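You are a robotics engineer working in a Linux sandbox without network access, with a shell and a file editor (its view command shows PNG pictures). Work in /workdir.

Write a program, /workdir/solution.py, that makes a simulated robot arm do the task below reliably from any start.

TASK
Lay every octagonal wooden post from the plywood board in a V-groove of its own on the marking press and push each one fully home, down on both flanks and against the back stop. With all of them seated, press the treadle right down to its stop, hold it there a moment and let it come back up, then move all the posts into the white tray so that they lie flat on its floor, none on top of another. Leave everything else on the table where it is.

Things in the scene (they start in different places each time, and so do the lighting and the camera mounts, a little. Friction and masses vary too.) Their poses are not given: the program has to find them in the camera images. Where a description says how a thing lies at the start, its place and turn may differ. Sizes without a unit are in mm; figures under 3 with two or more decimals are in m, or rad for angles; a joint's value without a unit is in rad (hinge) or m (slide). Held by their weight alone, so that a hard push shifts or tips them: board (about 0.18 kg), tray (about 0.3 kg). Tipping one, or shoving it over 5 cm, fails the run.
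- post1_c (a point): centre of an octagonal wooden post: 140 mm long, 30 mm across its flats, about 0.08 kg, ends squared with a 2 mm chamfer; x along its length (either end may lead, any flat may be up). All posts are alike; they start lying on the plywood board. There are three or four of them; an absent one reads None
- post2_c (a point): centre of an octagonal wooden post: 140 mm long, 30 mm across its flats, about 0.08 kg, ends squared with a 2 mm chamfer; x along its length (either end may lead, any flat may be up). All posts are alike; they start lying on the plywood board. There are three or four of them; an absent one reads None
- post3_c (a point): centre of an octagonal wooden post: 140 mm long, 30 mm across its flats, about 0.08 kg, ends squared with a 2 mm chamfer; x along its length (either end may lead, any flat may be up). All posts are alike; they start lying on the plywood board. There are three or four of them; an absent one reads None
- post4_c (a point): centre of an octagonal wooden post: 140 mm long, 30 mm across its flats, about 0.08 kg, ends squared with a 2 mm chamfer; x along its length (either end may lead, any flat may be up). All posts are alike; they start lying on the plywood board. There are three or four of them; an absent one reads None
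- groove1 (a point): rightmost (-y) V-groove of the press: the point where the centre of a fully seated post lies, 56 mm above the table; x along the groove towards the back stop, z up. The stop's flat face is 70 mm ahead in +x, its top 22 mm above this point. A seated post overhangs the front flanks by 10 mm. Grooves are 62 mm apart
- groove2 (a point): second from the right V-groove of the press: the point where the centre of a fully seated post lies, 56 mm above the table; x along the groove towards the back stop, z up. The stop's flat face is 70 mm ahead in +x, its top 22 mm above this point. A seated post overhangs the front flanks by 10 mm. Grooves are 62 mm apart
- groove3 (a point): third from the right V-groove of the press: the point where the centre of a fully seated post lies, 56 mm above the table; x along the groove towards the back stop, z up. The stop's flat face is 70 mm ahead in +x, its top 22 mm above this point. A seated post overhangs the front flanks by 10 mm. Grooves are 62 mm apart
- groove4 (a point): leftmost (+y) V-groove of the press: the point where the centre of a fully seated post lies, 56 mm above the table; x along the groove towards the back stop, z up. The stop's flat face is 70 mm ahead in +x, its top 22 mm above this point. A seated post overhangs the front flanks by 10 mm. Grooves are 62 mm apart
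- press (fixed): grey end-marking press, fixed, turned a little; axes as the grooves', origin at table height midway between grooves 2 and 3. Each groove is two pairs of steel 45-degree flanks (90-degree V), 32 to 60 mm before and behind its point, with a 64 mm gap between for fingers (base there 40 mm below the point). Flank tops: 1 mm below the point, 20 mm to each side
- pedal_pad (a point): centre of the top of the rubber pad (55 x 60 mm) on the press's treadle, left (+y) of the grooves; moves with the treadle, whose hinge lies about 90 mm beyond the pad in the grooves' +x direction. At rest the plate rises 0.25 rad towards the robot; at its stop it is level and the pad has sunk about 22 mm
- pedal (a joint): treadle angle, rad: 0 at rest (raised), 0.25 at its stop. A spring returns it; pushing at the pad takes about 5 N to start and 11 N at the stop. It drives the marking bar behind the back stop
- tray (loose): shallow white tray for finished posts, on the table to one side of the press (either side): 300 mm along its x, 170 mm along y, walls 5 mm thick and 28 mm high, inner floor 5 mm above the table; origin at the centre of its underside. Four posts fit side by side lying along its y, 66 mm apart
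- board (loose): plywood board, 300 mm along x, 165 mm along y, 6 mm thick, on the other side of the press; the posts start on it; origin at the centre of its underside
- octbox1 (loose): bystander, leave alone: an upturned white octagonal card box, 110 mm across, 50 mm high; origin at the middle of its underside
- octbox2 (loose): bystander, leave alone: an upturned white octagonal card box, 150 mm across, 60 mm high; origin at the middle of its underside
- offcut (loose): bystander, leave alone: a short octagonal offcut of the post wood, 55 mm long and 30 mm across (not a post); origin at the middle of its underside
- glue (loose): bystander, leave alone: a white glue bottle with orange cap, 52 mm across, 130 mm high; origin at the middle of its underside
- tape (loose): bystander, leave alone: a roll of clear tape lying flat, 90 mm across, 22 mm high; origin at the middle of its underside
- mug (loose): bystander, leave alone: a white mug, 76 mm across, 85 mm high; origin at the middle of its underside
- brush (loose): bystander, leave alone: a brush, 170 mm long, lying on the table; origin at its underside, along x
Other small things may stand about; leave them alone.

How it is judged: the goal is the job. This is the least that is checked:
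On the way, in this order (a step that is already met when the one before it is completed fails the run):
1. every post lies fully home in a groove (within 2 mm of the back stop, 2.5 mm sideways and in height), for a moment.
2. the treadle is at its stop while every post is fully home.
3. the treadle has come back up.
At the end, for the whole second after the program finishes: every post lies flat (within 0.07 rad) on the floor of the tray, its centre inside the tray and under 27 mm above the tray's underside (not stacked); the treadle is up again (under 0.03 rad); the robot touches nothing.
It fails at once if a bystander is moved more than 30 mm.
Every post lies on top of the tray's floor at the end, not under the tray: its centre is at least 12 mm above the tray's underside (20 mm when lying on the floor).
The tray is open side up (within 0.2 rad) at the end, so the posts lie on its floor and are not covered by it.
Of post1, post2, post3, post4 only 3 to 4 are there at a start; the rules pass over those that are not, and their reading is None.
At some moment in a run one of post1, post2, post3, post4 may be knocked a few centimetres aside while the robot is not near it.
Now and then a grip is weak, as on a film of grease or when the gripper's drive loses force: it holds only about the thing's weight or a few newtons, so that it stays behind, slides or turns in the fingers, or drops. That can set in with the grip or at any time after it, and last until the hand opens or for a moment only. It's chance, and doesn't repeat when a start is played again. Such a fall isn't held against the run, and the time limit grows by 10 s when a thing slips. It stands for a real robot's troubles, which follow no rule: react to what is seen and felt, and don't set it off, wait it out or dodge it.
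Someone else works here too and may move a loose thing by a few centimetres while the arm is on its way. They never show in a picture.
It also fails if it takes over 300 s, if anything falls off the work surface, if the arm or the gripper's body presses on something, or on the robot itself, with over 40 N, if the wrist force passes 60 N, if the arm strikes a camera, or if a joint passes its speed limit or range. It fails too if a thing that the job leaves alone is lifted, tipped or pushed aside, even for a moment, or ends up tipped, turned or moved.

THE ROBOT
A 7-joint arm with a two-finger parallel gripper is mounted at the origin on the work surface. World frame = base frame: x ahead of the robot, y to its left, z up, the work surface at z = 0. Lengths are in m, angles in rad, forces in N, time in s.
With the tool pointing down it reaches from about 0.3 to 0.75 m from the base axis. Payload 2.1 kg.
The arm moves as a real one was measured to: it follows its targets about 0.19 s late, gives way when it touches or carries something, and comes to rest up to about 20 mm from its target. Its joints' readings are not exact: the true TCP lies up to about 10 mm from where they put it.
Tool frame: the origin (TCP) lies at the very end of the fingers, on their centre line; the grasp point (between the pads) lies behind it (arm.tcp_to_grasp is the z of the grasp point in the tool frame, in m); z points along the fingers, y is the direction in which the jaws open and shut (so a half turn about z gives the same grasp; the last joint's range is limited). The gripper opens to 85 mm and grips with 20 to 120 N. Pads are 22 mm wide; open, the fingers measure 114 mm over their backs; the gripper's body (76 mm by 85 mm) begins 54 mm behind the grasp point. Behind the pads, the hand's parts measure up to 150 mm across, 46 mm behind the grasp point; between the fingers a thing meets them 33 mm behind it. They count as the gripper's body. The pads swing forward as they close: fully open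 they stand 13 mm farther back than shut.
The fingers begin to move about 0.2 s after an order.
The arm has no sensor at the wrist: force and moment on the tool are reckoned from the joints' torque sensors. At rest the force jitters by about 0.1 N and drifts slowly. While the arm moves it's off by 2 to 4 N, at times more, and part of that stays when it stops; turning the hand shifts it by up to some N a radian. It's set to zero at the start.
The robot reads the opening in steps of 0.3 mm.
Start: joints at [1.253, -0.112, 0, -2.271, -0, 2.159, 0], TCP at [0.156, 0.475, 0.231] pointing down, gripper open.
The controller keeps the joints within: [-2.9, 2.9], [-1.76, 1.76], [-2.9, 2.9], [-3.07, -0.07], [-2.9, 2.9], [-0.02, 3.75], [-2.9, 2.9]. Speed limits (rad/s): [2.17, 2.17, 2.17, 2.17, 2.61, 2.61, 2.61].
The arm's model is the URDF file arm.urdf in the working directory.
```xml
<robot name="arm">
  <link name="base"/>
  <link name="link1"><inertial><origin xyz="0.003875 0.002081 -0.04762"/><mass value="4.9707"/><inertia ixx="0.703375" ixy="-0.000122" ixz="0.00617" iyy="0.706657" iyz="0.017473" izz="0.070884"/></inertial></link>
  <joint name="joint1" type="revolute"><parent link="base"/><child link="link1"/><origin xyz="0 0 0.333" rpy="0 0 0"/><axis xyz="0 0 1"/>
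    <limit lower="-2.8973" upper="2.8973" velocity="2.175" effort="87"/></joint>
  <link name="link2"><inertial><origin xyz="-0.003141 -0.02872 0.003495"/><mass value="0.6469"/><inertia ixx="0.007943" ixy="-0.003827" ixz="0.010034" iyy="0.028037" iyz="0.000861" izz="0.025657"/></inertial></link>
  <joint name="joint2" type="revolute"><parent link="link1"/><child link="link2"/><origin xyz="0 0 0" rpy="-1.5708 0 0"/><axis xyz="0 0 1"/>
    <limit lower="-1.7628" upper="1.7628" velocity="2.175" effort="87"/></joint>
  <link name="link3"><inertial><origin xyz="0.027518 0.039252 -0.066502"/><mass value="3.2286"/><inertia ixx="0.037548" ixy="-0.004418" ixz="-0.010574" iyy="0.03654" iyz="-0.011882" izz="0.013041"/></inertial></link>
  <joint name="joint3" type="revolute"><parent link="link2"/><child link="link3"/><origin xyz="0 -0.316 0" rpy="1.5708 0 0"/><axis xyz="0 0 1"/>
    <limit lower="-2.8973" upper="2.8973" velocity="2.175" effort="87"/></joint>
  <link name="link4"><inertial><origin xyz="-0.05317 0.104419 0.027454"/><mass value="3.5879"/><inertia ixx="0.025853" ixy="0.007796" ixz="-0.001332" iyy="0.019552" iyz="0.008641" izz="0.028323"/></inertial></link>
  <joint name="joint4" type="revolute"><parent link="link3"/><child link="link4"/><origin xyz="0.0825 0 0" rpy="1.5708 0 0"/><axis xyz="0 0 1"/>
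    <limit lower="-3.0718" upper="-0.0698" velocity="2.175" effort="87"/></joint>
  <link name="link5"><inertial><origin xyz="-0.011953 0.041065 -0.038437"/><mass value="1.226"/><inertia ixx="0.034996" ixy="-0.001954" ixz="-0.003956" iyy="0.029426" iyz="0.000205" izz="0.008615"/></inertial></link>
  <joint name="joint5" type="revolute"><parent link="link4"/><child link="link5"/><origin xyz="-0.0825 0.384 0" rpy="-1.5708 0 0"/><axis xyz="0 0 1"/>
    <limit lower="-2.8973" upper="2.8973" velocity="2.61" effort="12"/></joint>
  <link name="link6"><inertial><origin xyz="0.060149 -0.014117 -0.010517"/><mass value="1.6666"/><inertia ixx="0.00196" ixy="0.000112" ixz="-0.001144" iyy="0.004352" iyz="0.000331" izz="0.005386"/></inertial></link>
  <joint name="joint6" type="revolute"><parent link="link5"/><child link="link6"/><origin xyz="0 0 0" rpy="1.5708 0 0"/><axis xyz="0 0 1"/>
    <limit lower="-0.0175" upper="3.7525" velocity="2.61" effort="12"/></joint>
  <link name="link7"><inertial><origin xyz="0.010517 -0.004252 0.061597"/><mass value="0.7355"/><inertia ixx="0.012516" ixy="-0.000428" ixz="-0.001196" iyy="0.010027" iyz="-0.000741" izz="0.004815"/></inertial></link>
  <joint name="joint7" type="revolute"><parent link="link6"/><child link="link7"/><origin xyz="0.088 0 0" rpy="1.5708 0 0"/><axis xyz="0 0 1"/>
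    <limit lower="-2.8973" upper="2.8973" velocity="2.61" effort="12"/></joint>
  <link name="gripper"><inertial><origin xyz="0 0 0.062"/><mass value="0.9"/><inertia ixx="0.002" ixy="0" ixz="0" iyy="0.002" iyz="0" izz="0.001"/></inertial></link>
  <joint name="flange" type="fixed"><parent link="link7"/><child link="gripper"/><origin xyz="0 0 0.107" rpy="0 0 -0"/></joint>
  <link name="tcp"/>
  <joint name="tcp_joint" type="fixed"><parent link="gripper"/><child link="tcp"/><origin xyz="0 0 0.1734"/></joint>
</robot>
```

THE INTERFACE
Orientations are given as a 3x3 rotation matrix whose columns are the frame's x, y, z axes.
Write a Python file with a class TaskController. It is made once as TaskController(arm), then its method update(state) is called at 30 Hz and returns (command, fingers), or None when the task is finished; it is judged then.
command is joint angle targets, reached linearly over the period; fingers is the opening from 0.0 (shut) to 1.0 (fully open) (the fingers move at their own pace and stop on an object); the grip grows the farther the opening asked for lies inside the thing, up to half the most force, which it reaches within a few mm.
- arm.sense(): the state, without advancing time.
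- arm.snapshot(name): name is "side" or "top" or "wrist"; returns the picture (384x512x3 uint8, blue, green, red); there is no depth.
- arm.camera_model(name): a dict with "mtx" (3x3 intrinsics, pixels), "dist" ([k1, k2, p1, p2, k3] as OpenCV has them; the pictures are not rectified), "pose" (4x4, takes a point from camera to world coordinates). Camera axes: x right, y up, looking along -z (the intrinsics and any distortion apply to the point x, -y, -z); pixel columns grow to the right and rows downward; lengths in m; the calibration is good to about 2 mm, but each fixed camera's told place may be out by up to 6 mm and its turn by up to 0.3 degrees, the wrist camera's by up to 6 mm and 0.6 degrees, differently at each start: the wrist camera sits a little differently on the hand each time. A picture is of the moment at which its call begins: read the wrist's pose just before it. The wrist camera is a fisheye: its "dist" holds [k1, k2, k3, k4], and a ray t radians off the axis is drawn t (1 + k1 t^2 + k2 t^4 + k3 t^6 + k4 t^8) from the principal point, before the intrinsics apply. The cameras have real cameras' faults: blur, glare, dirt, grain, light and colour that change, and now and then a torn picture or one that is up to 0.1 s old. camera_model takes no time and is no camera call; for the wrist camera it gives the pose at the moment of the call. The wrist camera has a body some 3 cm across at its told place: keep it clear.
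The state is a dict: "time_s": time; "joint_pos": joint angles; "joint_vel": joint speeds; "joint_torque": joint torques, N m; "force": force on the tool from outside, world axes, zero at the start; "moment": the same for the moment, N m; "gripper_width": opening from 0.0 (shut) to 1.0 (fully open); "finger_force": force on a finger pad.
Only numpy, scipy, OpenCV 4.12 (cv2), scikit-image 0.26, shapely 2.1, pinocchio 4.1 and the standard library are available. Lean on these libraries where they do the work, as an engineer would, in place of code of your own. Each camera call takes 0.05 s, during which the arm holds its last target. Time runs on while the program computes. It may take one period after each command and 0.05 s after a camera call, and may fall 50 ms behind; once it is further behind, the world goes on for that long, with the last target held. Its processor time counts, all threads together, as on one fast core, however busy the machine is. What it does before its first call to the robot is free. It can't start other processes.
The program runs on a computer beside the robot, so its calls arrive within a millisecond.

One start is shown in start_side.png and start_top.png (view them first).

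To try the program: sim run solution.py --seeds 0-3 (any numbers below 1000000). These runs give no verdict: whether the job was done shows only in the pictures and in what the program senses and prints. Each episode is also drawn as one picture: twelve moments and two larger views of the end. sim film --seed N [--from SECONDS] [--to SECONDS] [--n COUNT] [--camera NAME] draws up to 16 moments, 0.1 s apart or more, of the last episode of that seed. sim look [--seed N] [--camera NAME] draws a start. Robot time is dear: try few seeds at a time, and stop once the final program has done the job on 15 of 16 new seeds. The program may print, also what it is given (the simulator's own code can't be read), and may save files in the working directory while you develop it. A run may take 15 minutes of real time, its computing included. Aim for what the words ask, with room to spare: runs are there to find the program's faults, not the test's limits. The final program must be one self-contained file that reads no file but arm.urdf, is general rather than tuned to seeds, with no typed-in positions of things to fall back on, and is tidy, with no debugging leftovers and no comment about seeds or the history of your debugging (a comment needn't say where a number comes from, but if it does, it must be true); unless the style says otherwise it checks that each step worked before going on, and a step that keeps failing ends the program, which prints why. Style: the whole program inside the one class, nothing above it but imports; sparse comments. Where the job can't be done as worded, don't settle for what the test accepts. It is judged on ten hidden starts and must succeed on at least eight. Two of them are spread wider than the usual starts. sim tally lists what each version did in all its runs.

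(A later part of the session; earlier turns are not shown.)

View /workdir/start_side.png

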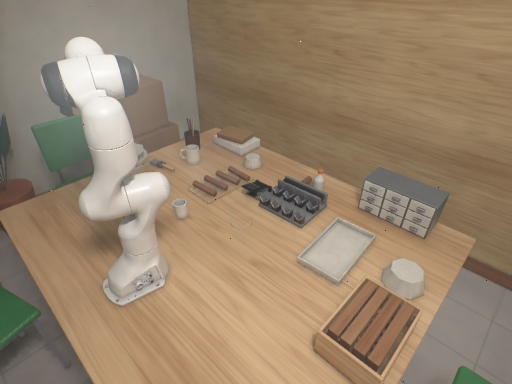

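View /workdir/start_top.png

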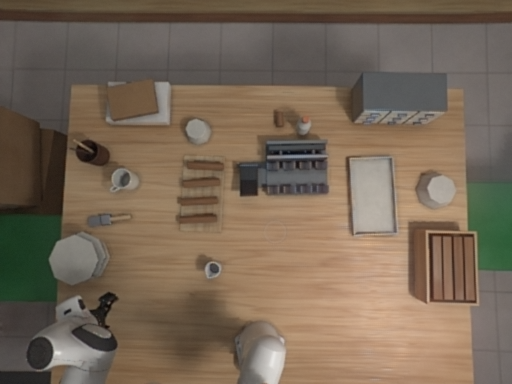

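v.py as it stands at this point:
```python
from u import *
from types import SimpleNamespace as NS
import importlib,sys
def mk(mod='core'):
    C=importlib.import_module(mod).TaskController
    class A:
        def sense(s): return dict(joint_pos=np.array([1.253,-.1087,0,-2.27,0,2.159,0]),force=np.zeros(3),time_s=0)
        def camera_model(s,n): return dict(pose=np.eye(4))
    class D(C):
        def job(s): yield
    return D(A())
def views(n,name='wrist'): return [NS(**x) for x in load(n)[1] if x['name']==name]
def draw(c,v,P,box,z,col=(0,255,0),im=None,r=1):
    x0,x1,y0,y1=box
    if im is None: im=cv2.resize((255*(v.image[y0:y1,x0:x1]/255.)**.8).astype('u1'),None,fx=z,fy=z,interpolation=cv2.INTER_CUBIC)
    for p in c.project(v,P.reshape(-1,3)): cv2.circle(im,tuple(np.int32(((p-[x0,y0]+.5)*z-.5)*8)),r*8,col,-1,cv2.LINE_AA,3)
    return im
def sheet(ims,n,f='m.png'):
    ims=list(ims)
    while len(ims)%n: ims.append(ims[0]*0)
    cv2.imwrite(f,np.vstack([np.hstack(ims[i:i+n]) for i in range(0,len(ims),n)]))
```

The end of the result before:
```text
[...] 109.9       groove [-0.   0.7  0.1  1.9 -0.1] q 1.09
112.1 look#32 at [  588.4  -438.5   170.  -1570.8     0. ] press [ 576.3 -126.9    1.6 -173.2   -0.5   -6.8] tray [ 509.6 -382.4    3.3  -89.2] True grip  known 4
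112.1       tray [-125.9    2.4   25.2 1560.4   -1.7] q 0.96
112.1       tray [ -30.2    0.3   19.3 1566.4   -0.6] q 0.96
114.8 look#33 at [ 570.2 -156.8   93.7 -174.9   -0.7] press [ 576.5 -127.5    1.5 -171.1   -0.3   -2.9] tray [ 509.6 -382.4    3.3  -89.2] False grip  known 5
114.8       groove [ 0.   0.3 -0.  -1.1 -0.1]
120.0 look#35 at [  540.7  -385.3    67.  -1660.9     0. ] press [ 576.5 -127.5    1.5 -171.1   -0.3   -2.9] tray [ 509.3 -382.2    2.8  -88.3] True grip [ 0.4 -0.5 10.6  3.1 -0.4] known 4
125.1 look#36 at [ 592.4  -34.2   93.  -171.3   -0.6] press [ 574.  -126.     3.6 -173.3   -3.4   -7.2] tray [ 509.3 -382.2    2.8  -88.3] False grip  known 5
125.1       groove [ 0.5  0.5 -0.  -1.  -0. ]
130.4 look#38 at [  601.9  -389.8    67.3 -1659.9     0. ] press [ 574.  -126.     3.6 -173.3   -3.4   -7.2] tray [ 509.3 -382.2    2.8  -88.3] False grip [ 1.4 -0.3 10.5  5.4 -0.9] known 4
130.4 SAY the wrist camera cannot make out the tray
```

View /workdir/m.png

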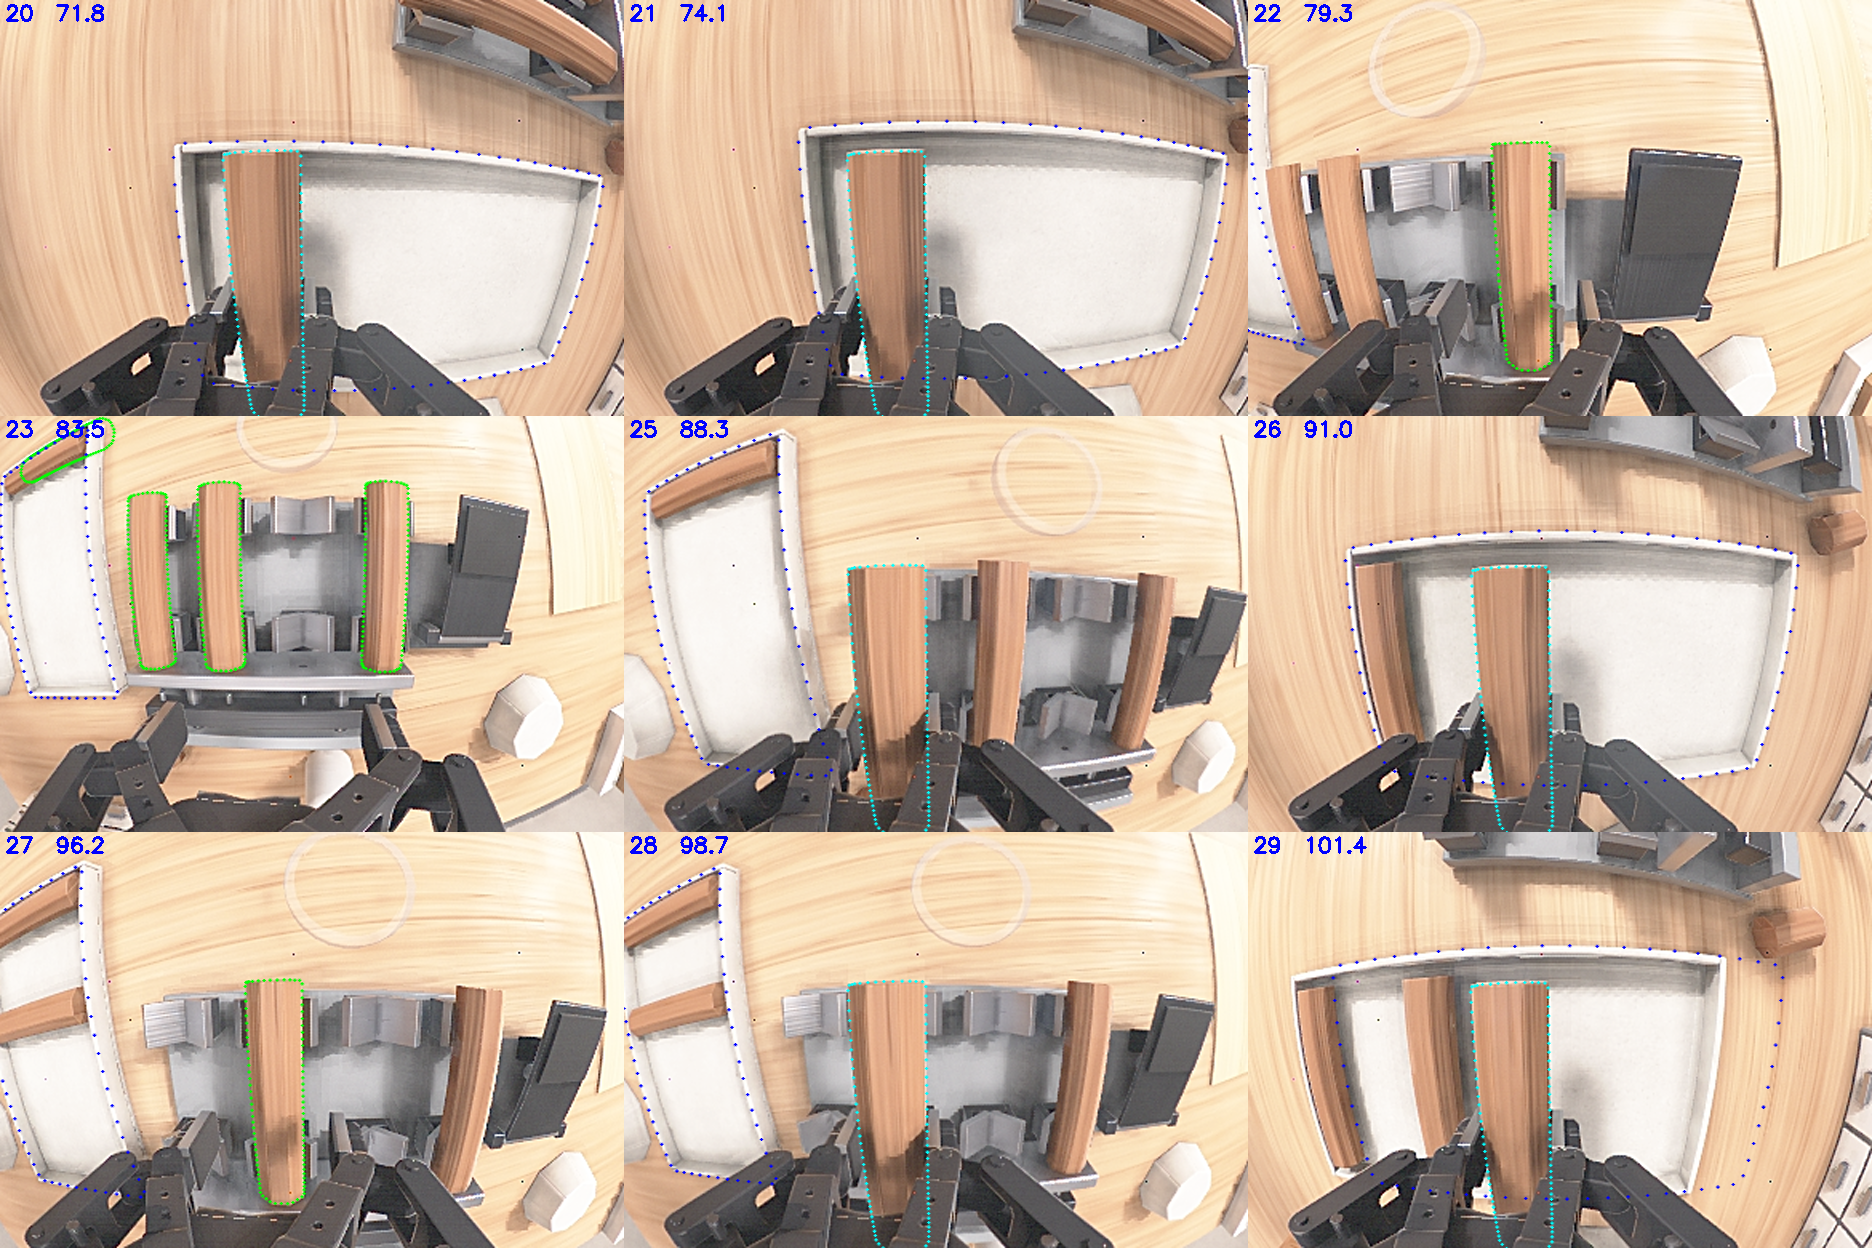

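```bash
cd /workdir; cat > lg.py <<'E'
from v import *
np.set_printoptions(precision=1,suppress=True)
c=mk('solution'); log,sh=load(sys.argv[1]); a,b=float(sys.argv[2]),float(sys.argv[3]); k=int(sys.argv[4]) if len(sys.argv)>4 else 2
for l in log[::k]:
    st=l[0]
    if a<st['time_s']<b: print('%.2f'%st['time_s'],c.pose_of(c.fk(st['joint_pos']))[:5]*1000,'ref',l[3][:3]*1000,'F',st['force'],'w %.1f/%.0f ff %.1f'%(st['gripper_width']*85,l[2]*85,st['finger_force']),l[6])
E
python3 lg.py e_2 79.3 81.8; echo; python3 lg.py e_2 13.5 18 3; echo;  python3 lg.py e_2 74 76.3 3
```

```text
79.49 [ 592.4  -32.3   92.2 -170.3    1.1] ref [591.9 -34.1  92.9] F [ 3.2 -3.9  0.7] w 54.9/52 ff 0.0 [0. 0. 0.]
79.56 [ 592.4  -32.3   92.2 -170.3    1. ] ref [590.7 -33.7  94.4] F [ 3.4 -4.   0.7] w 54.9/52 ff 0.0 [0. 0. 0.]
79.62 [ 592.4  -32.3   92.4 -170.3    0.7] ref [590.3 -33.6  94.9] F [ 3.7 -4.1  0.4] w 54.9/52 ff 0.0 [0. 0. 0.]
79.69 [ 591.6  -32.3   93.3 -170.1   -0.2] ref [590.3 -33.6  94.9] F [ 3.3 -4.2  0.9] w 52.5/52 ff 0.0 [0. 0. 0.]
79.76 [ 591.1  -32.3   93.8 -170.    -0.8] ref [590.3 -33.6  93.8] F [ 3.6 -5.1  0.6] w 51.9/52 ff 0.0 [0. 0. 0.]
79.83 [ 590.9  -32.3   93.7 -170.1   -0.7] ref [590.3 -33.6  90.6] F [ 3.8 -5.2  0.6] w 51.9/52 ff 0.0 [0. 0. 0.]
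79.89 [ 590.5  -32.2   93.1 -170.1   -0.6] ref [590.3 -33.6  85.1] F [ 3.3 -4.6  1.4] w 51.9/52 ff 0.0 [0. 0. 0.]
79.96 [ 590.1  -32.2   90.7 -170.    -0.8] ref [590.3 -33.6  77.6] F [ 3.8 -4.8  0. ] w 51.9/52 ff 0.0 [0. 0. 0.]
80.03 [ 589.9  -32.2   86.  -170.    -1.1] ref [590.3 -33.6  69.3] F [ 4.  -4.8  1. ] w 51.9/52 ff 0.0 [0. 0. 0.]
80.09 [ 589.8  -32.2   79.2 -170.    -1.5] ref [590.3 -33.6  61.3] F [ 4.5 -4.6  0.6] w 51.9/52 ff 0.0 [0. 0. 0.]
80.16 [ 589.8  -32.2   71.4 -170.    -2. ] ref [590.3 -33.6  54.7] F [ 3.2 -4.5  0.1] w 51.9/52 ff 0.0 [0. 0. 0.]
80.22 [ 589.9  -32.2   63.6 -170.    -2.4] ref [590.3 -33.6  50.3] F [ 2.1 -4.4  0.9] w 51.9/52 ff 0.0 [0. 0. 0.]
80.29 [ 590.   -32.2   56.9 -170.    -2.6] ref [590.3 -33.6  48.3] F [ 3.4 -4.4 -0.3] w 51.9/52 ff 0.0 [0. 0. 0.]
80.36 [ 590.1  -32.2   52.1 -170.    -2.8] ref [590.3 -33.6  47.9] F [ 3.9 -4.1 -0.8] w 51.9/52 ff 0.0 [0. 0. 0.]
80.42 [ 590.   -32.2   49.4 -170.1   -2.7] ref [590.3 -33.6  47.9] F [ 5.  -4.5  0.5] w 51.9/52 ff 0.0 [0. 0. 0.]
80.49 [ 589.9  -32.2   48.4 -170.    -2.3] ref [590.3 -33.6  47.9] F [ 4.7 -4.5  1.2] w 51.9/52 ff 0.0 [0. 0. 0.]
80.56 [ 589.8  -32.2   48.  -170.    -1.9] ref [590.3 -33.6  47.9] F [ 4.4 -4.3  0.8] w 51.9/52 ff 0.0 [0. 0. 0.]
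80.62 [ 589.7  -32.2   47.8 -170.1   -1.5] ref [590.3 -33.6  47.9] F [ 4.  -4.2  0.3] w 51.9/0 ff 0.0 [0. 0. 0.]
80.69 [ 589.6  -32.2   47.7 -170.    -1.3] ref [590.3 -33.6  47.9] F [ 4.  -4.3  0.3] w 51.9/0 ff 0.0 [0. 0. 0.]
80.76 [ 589.6  -32.2   47.7 -170.    -1.3] ref [590.3 -33.6  47.9] F [ 4.  -4.2  0.3] w 51.9/0 ff 0.0 [0. 0. 0.]
80.83 [ 589.6  -32.2   47.7 -170.1   -1.3] ref [590.3 -33.6  47.9] F [ 4.  -4.3  0.2] w 48.5/0 ff 0.0 [0. 0. 0.]
80.89 [ 589.6  -32.2   47.7 -170.1   -1.3] ref [590.3 -33.6  47.9] F [ 3.9 -4.3  0.2] w 38.9/0 ff 0.0 [0. 0. 0.]
80.96 [ 589.6  -33.    47.7 -169.4   -1.6] ref [590.3 -33.6  47.9] F [-0.4 -6.8  8.7] w 29.3/0 ff 30.4 [0. 0. 0.]
81.03 [ 589.6  -33.3   48.1 -170.1   -2. ] ref [590.3 -33.6  47.9] F [ 3.7 -2.4  1.1] w 28.6/0 ff 59.5 [0. 0. 0.]
81.09 [ 589.6  -33.3   48.1 -170.1   -2. ] ref [590.3 -33.6  47.9] F [ 3.4 -2.2  1.3] w 28.6/0 ff 59.5 [0. 0. 0.]
81.16 [ 589.6  -33.3   48.1 -170.1   -2. ] ref [590.3 -33.6  48.4] F [ 3.5 -2.8  1.2] w 28.6/0 ff 59.4 [0. 0. 0.]
81.22 [ 589.6  -33.3   48.1 -170.1   -2.1] ref [590.3 -33.6  51.5] F [ 3.5 -3.6  0.4] w 28.9/0 ff 46.9 [0. 0. 0.]
81.29 [ 589.7  -33.3   48.3 -170.1   -2.3] ref [590.3 -33.6  58.1] F [ 3.4 -3.6 -0.4] w 29.9/0 ff 4.4 [0. 0. 0.]
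81.36 [ 589.9  -33.3   50.3 -170.1   -2.8] ref [590.3 -33.6  68.1] F [ 3.3 -2.9 -1.8] w 29.9/0 ff 2.0 [0. 0. 0.]
81.42 [ 589.9  -33.3   55.9 -170.1   -3. ] ref [590.3 -33.6  80.1] F [ 3.6 -3.8 -2.7] w 29.9/0 ff 1.7 [0. 0. 0.]
81.49 [ 589.8  -33.3   64.9 -170.2   -2.9] ref [590.3 -33.6  92.6] F [ 3.8 -4.2 -0.7] w 29.9/0 ff 1.0 [0. 0. 0.]
81.56 [ 590.2  -33.3   76.6 -170.2   -2.3] ref [590.3 -33.6 103.8] F [ 4.  -3.8 -1.1] w 24.3/0 ff 0.0 [0. 0. 0.]
81.62 [ 590.9  -33.3   89.3 -170.2   -2. ] ref [590.3 -33.6 103.8] F [ 1.5 -4.7  0.3] w 13.6/31 ff 0.0 [0. 0. 0.]
81.69 [ 591.   -33.3  100.2 -170.2   -1. ] ref [590.3 -33.6 103.8] F [ 4.8 -4.3  3.6] w 2.7/31 ff 0.0 [0. 0. 0.]
81.76 [ 590.9  -33.3  104.3 -170.2   -1.1] ref [590.3 -33.6 103.8] F [ 2.8 -4.2 -0.3] w 0.0/31 ff 0.0 [0. 0. 0.]

13.60 [ 554.6 -218.9   98.4 -178.3   -0.4] ref [ 554.9 -216.8   98. ] F [ 2.9 -4.1  0. ] w 28.6/0 ff 59.1 [0. 0. 0.]
13.70 [ 554.4 -218.9   98.1 -178.2   -0. ] ref [ 554.9 -216.8   98. ] F [ 3.  -4.7 -0.4] w 28.6/0 ff 59.1 [0. 0. 0.]
13.80 [ 554.3 -218.8   98.  -178.2    0.2] ref [ 554.9 -216.8   98. ] F [ 3.6 -4.5 -0.5] w 28.6/0 ff 59.1 [0. 0. 0.]
13.90 [ 554.3 -218.8   97.9 -178.1    0.3] ref [ 554.9 -216.8   98. ] F [ 3.3 -4.3 -0.3] w 28.6/0 ff 59.1 [0. 0. 0.]
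14.15 [ 554.3 -218.8   97.9 -178.1    0.2] ref [ 556.  -217.3   98. ] F [ 3.2 -4.1 -0.3] w 28.6/0 ff 59.1 [0. 0. 0.]
14.25 [ 554.3 -218.9   97.8 -178.     0.4] ref [ 557.  -217.8   98. ] F [ 2.7 -3.8 -0.3] w 28.6/0 ff 59.1 [0. 0. 0.]
14.35 [ 555.6 -219.5   97.9 -175.4   -0.7] ref [ 557.  -217.8   97. ] F [ 3.4 -4.4 -0.9] w 28.6/0 ff 59.1 [0. 0. 0.]
14.45 [ 556.  -219.6   97.7 -174.3   -0.7] ref [ 557.  -217.8   91.5] F [ 3.2 -5.  -0.1] w 28.6/0 ff 59.1 [0. 0. 0.]
14.55 [ 555.8 -219.5   94.4 -173.9    1. ] ref [ 557.  -217.8   81.2] F [ 2.2 -5.1  0.1] w 28.6/0 ff 59.1 [0. 0. 0.]
14.65 [ 556.3 -219.6   86.2 -173.6    0.4] ref [ 557.  -217.8   68.5] F [ 3.9 -4.1 -0.9] w 28.6/0 ff 59.1 [0. 0. 0.]
14.75 [ 556.4 -219.4   74.3 -173.3   -0.1] ref [ 557.  -217.8   57. ] F [ 3.4 -4.9 -1. ] w 28.6/0 ff 59.1 [0. 0. 0.]
14.85 [ 556.5 -219.3   62.2 -173.    -0.5] ref [ 557.  -217.8   49.7] F [ 3.4 -4.7 -1.4] w 28.6/0 ff 59.1 [0. 0. 0.]
14.95 [ 556.6 -219.1   53.  -172.7   -0.7] ref [ 557.  -217.8   47.5] F [ 3.1 -4.  -1.2] w 28.6/0 ff 59.1 [0. 0. 0.]
15.05 [ 556.7 -218.9   48.5 -172.4   -0.6] ref [ 557.  -217.8   47.5] F [ 2.9 -5.2 -0.1] w 28.6/0 ff 59.1 [0. 0. 0.]
15.15 [ 556.9 -218.4   47.9 -171.3   -0.8] ref [ 557.  -217.8   47.5] F [ 1.9 -5.1  0.1] w 28.6/0 ff 59.2 [0. 0. 0.]
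15.25 [ 557.  -218.1   47.7 -170.8   -0.5] ref [ 557.  -217.8   47.2] F [ 2.5 -5.3  0.5] w 28.6/0 ff 59.2 [ 0.   0.  -0.2]
15.35 [ 556.8 -218.    47.4 -170.8   -0. ] ref [ 557.  -217.8   45.7] F [ 2.7 -5.6  0.2] w 28.6/0 ff 59.2 [ 0.   0.  -1.2]
15.45 [ 556.9 -218.    46.7 -170.7   -0.3] ref [ 557.  -217.8   44.5] F [ 1.2 -4.1  4.6] w 28.6/0 ff 59.8 [ 0.  0. -2.]
15.55 [ 557.1 -218.    46.8 -170.6   -0.9] ref [ 557.1 -217.8   44.5] F [ 1.2 -5.2  2.7] w 28.6/0 ff 59.6 [ 0.1 -0.  -2. ]
15.65 [ 557.1 -218.    46.7 -170.6   -0.8] ref [ 557.8 -217.9   44.5] F [ 1.5 -5.2  2.9] w 28.6/0 ff 59.6 [ 0.8 -0.1 -2.1]
15.75 [ 557.2 -218.    46.8 -170.6   -0.9] ref [ 559.3 -218.1   44.5] F [ 1.3 -5.1  2.6] w 28.6/0 ff 59.6 [ 2.5 -0.4 -2.3]
15.85 [ 559.2 -218.3   46.9 -169.9   -3.1] ref [ 561.3 -218.5   44.5] F [ 0.2 -5.2  1. ] w 28.6/0 ff 59.4 [ 4.8 -0.8 -2.5]
15.95 [ 562.8 -218.7   46.8 -168.4   -4.5] ref [ 563.3 -218.8   44.5] F [-5.  -2.5  8.5] w 28.6/0 ff 60.7 [ 7.  -1.2 -2.8]
16.05 [ 562.9 -218.7   46.9 -170.8   -0.2] ref [ 564.5 -219.    44.5] F [-7.2 -2.8  3.4] w 28.6/0 ff 59.7 [ 8.4 -1.4 -2.9]
16.15 [ 562.9 -218.7   46.9 -172.     0.8] ref [ 564.9 -219.1   44.5] F [-8.8 -2.2  3.4] w 28.6/0 ff 59.7 [ 8.9 -1.5 -3. ]
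16.25 [ 562.9 -218.7   46.9 -172.1    0.9] ref [ 564.9 -219.1   44.5] F [-9.  -2.2  3.4] w 28.6/0 ff 59.7 [ 8.9 -1.5 -3. ]
16.35 [ 562.9 -218.7   46.9 -172.1    0.9] ref [ 564.9 -219.1   44.5] F [-9.2 -2.2  3.5] w 28.6/0 ff 59.7 [ 8.9 -1.5 -3. ]
16.45 [ 563.  -218.7   46.9 -172.1    0.9] ref [ 564.9 -219.1   44.5] F [-9.2 -2.2  3.4] w 28.6/0 ff 59.7 [ 8.9 -1.5 -3. ]
16.55 [ 562.9 -218.7   46.9 -172.1    0.9] ref [ 564.8 -219.1   44.7] F [-9.2 -2.1  3.5] w 28.6/0 ff 59.7 [ 8.4 -1.4 -2.8]
16.65 [ 562.9 -218.7   46.9 -172.1    0.9] ref [ 563.7 -218.8   45.9] F [-9.2 -2.2  3.5] w 28.6/0 ff 59.7 [ 5.3 -0.9 -1.8]
16.75 [ 562.8 -218.6   47.  -172.6    1.3] ref [ 563.  -218.7   46.9] F [-5.  -3.1  1.2] w 28.6/0 ff 59.5 [ 3.  -0.5 -1. ]
16.85 [ 562.6 -218.5   47.3 -173.3    1.2] ref [ 562.9 -218.7   46.9] F [-1.  -4.  -0.5] w 28.6/44 ff 59.3 [ 3.  -0.5 -1. ]
16.95 [ 562.6 -218.5   47.3 -173.3    1.2] ref [ 562.9 -218.7   46.9] F [-0.7 -4.3 -0.5] w 28.6/44 ff 59.3 [ 3.  -0.5 -1. ]
17.05 [ 562.6 -218.5   47.3 -173.3    1.2] ref [ 562.9 -218.7   46.9] F [ 4.2 -4.4 -0.9] w 32.2/44 ff 0.0 [ 2.3 -0.4 -0.8]
17.15 [ 563.1 -217.8   47.8 -171.8    0.3] ref [ 562.9 -218.7   46.9] F [ 2.6 -4.3 -0.7] w 43.9/44 ff 0.0 [ 0.1 -0.  -0. ]
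17.25 [ 563.6 -217.1   48.1 -170.5   -0.2] ref [ 562.9 -218.7   47.4] F [ 2.5 -4.7 -1. ] w 43.9/44 ff 0.0 [0. 0. 0.]
17.35 [ 563.6 -217.    48.2 -170.4   -0.3] ref [ 562.9 -218.7   53.1] F [ 2.8 -5.2 -1.6] w 43.9/44 ff 0.0 [0. 0. 0.]
17.45 [ 563.9 -217.1   51.  -170.4   -1.2] ref [ 562.9 -218.7   66.1] F [ 1.9 -6.5 -3. ] w 43.9/44 ff 0.0 [0. 0. 0.]
17.55 [ 563.9 -217.1   60.3 -170.4   -1.3] ref [ 562.9 -218.7   83.6] F [ 3.2 -4.4 -3.2] w 43.9/44 ff 0.0 [0. 0. 0.]
17.65 [ 563.5 -217.    75.5 -170.4   -0.6] ref [ 562.9 -218.7  100.2] F [ 2.9 -5.2 -2.7] w 43.9/44 ff 0.0 [0. 0. 0.]
17.75 [ 564.  -217.1   92.8 -170.4    0.3] ref [ 562.9 -218.7  110.9] F [ 2.6 -3.6 -0.5] w 43.9/44 ff 0.0 [0. 0. 0.]
17.85 [ 564.3 -217.3  106.5 -170.4    0.7] ref [ 562.9 -218.7  114.2] F [ 3.4 -3.6 -1. ] w 43.9/44 ff 0.0 [0. 0. 0.]
17.95 [ 564.4 -217.3  113.2 -170.4    0.6] ref [ 563.  -218.4  114.3] F [ 4.1 -4.7  0.5] w 43.9/55 ff 0.0 [0. 0. 0.]

74.06 [  418.5  -375.8    59.  -1660.9     0.1] ref [ 418.3 -376.3   59.2] F [-1.5 -8.6  0.1] w 28.6/0 ff 59.6 [0. 0. 0.]
74.31 [  418.4  -375.9    59.  -1661.1     0.1] ref [ 418.4 -376.4   59.2] F [-1.6 -8.6  0. ] w 28.6/0 ff 59.6 [0. 0. 0.]
74.41 [  418.4  -375.9    59.  -1661.1     0.1] ref [ 418.4 -376.5   59.2] F [-1.6 -8.7  0.1] w 28.6/0 ff 59.6 [0. 0. 0.]
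74.51 [  418.4  -375.9    59.  -1661.2     0.1] ref [ 418.4 -376.5   57.8] F [-1.7 -8.6  0.2] w 28.6/0 ff 59.6 [0. 0. 0.]
74.61 [  418.3  -375.9    58.5 -1660.8     0.2] ref [ 418.4 -376.5   53. ] F [-1.1 -9.3  0.7] w 28.6/0 ff 59.6 [0. 0. 0.]
74.71 [  418.3  -376.1    55.4 -1659.7    -0. ] ref [ 418.4 -376.5   44.6] F [-1.3 -8.9  1.3] w 28.6/0 ff 59.6 [0. 0. 0.]
74.81 [  418.3  -376.2    48.8 -1658.4    -0.3] ref [ 418.4 -376.5   34.2] F [-1.3 -8.7 -0.3] w 28.6/0 ff 59.6 [0. 0. 0.]
74.91 [  418.2  -376.3    39.3 -1657.5    -0.7] ref [ 418.4 -376.5   23.7] F [-0.8 -7.7 -1.1] w 28.6/0 ff 59.6 [0. 0. 0.]
75.01 [  418.3  -376.5    28.9 -1657.1    -0.9] ref [ 418.4 -376.5   15.4] F [-1.1 -8.3 -0.4] w 28.6/0 ff 59.6 [0. 0. 0.]
75.11 [  418.5  -376.7    19.6 -1657.1    -1.1] ref [ 418.4 -376.5   10.6] F [-0.8 -7.6 -1.6] w 28.6/0 ff 59.6 [0. 0. 0.]
75.21 [  418.7  -376.9    13.1 -1657.     -1.1] ref [ 418.4 -376.5    9.2] F [-1.3 -9.  -0.7] w 28.6/0 ff 59.6 [0. 0. 0.]
75.31 [  418.9  -377.1    10.1 -1657.     -1. ] ref [ 418.4 -376.5    9.1] F [-5.3 -5.2 14.3] w 28.6/0 ff 61.9 [0. 0. 0.]
75.41 [  419.4  -377.6    10.6 -1657.1    -1.8] ref [ 418.4 -376.5    9.1] F [-1.8 -8.9  0. ] w 28.6/0 ff 59.6 [0. 0. 0.]
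75.51 [  419.3  -377.5    10.2 -1657.1    -1.5] ref [ 418.4 -376.5    9.1] F [-2.3 -8.2  2.6] w 28.6/44 ff 60.0 [0. 0. 0.]
75.61 [  419.3  -377.5    10.2 -1657.1    -1.5] ref [ 418.4 -376.5    9.1] F [-1.7 -8.8  0.5] w 28.6/44 ff 59.8 [0. 0. 0.]
75.71 [  419.3  -377.5    10.2 -1657.1    -1.5] ref [ 418.4 -376.5    9.1] F [-1.6 -8.9 -0.1] w 32.2/44 ff 0.0 [0. 0. 0.]
75.81 [  419.3  -377.5    10.1 -1657.1    -1.4] ref [ 418.4 -376.5    9.1] F [-1.4 -8.9  0. ] w 43.9/44 ff 0.0 [0. 0. 0.]
75.91 [  419.2  -377.5    10.1 -1657.1    -1.4] ref [ 418.4 -376.5    9.6] F [-1.3 -8.8 -0. ] w 43.9/44 ff 0.0 [0. 0. 0.]
76.01 [  419.3  -377.5    10.1 -1657.1    -1.4] ref [ 418.4 -376.5   14.7] F [-1.5 -8.7 -0.1] w 43.9/44 ff 0.0 [0. 0. 0.]
76.11 [  419.5  -377.7    12.1 -1657.1    -1.9] ref [ 418.4 -376.5   27.8] F [-1.6 -8.3 -1.9] w 43.9/44 ff 0.0 [0. 0. 0.]
76.21 [  419.6  -377.8    21.1 -1657.2    -1.4] ref [ 418.4 -376.5   47.6] F [-1.2 -9.6 -2.4] w 43.9/44 ff 0.0 [0. 0. 0.]
```

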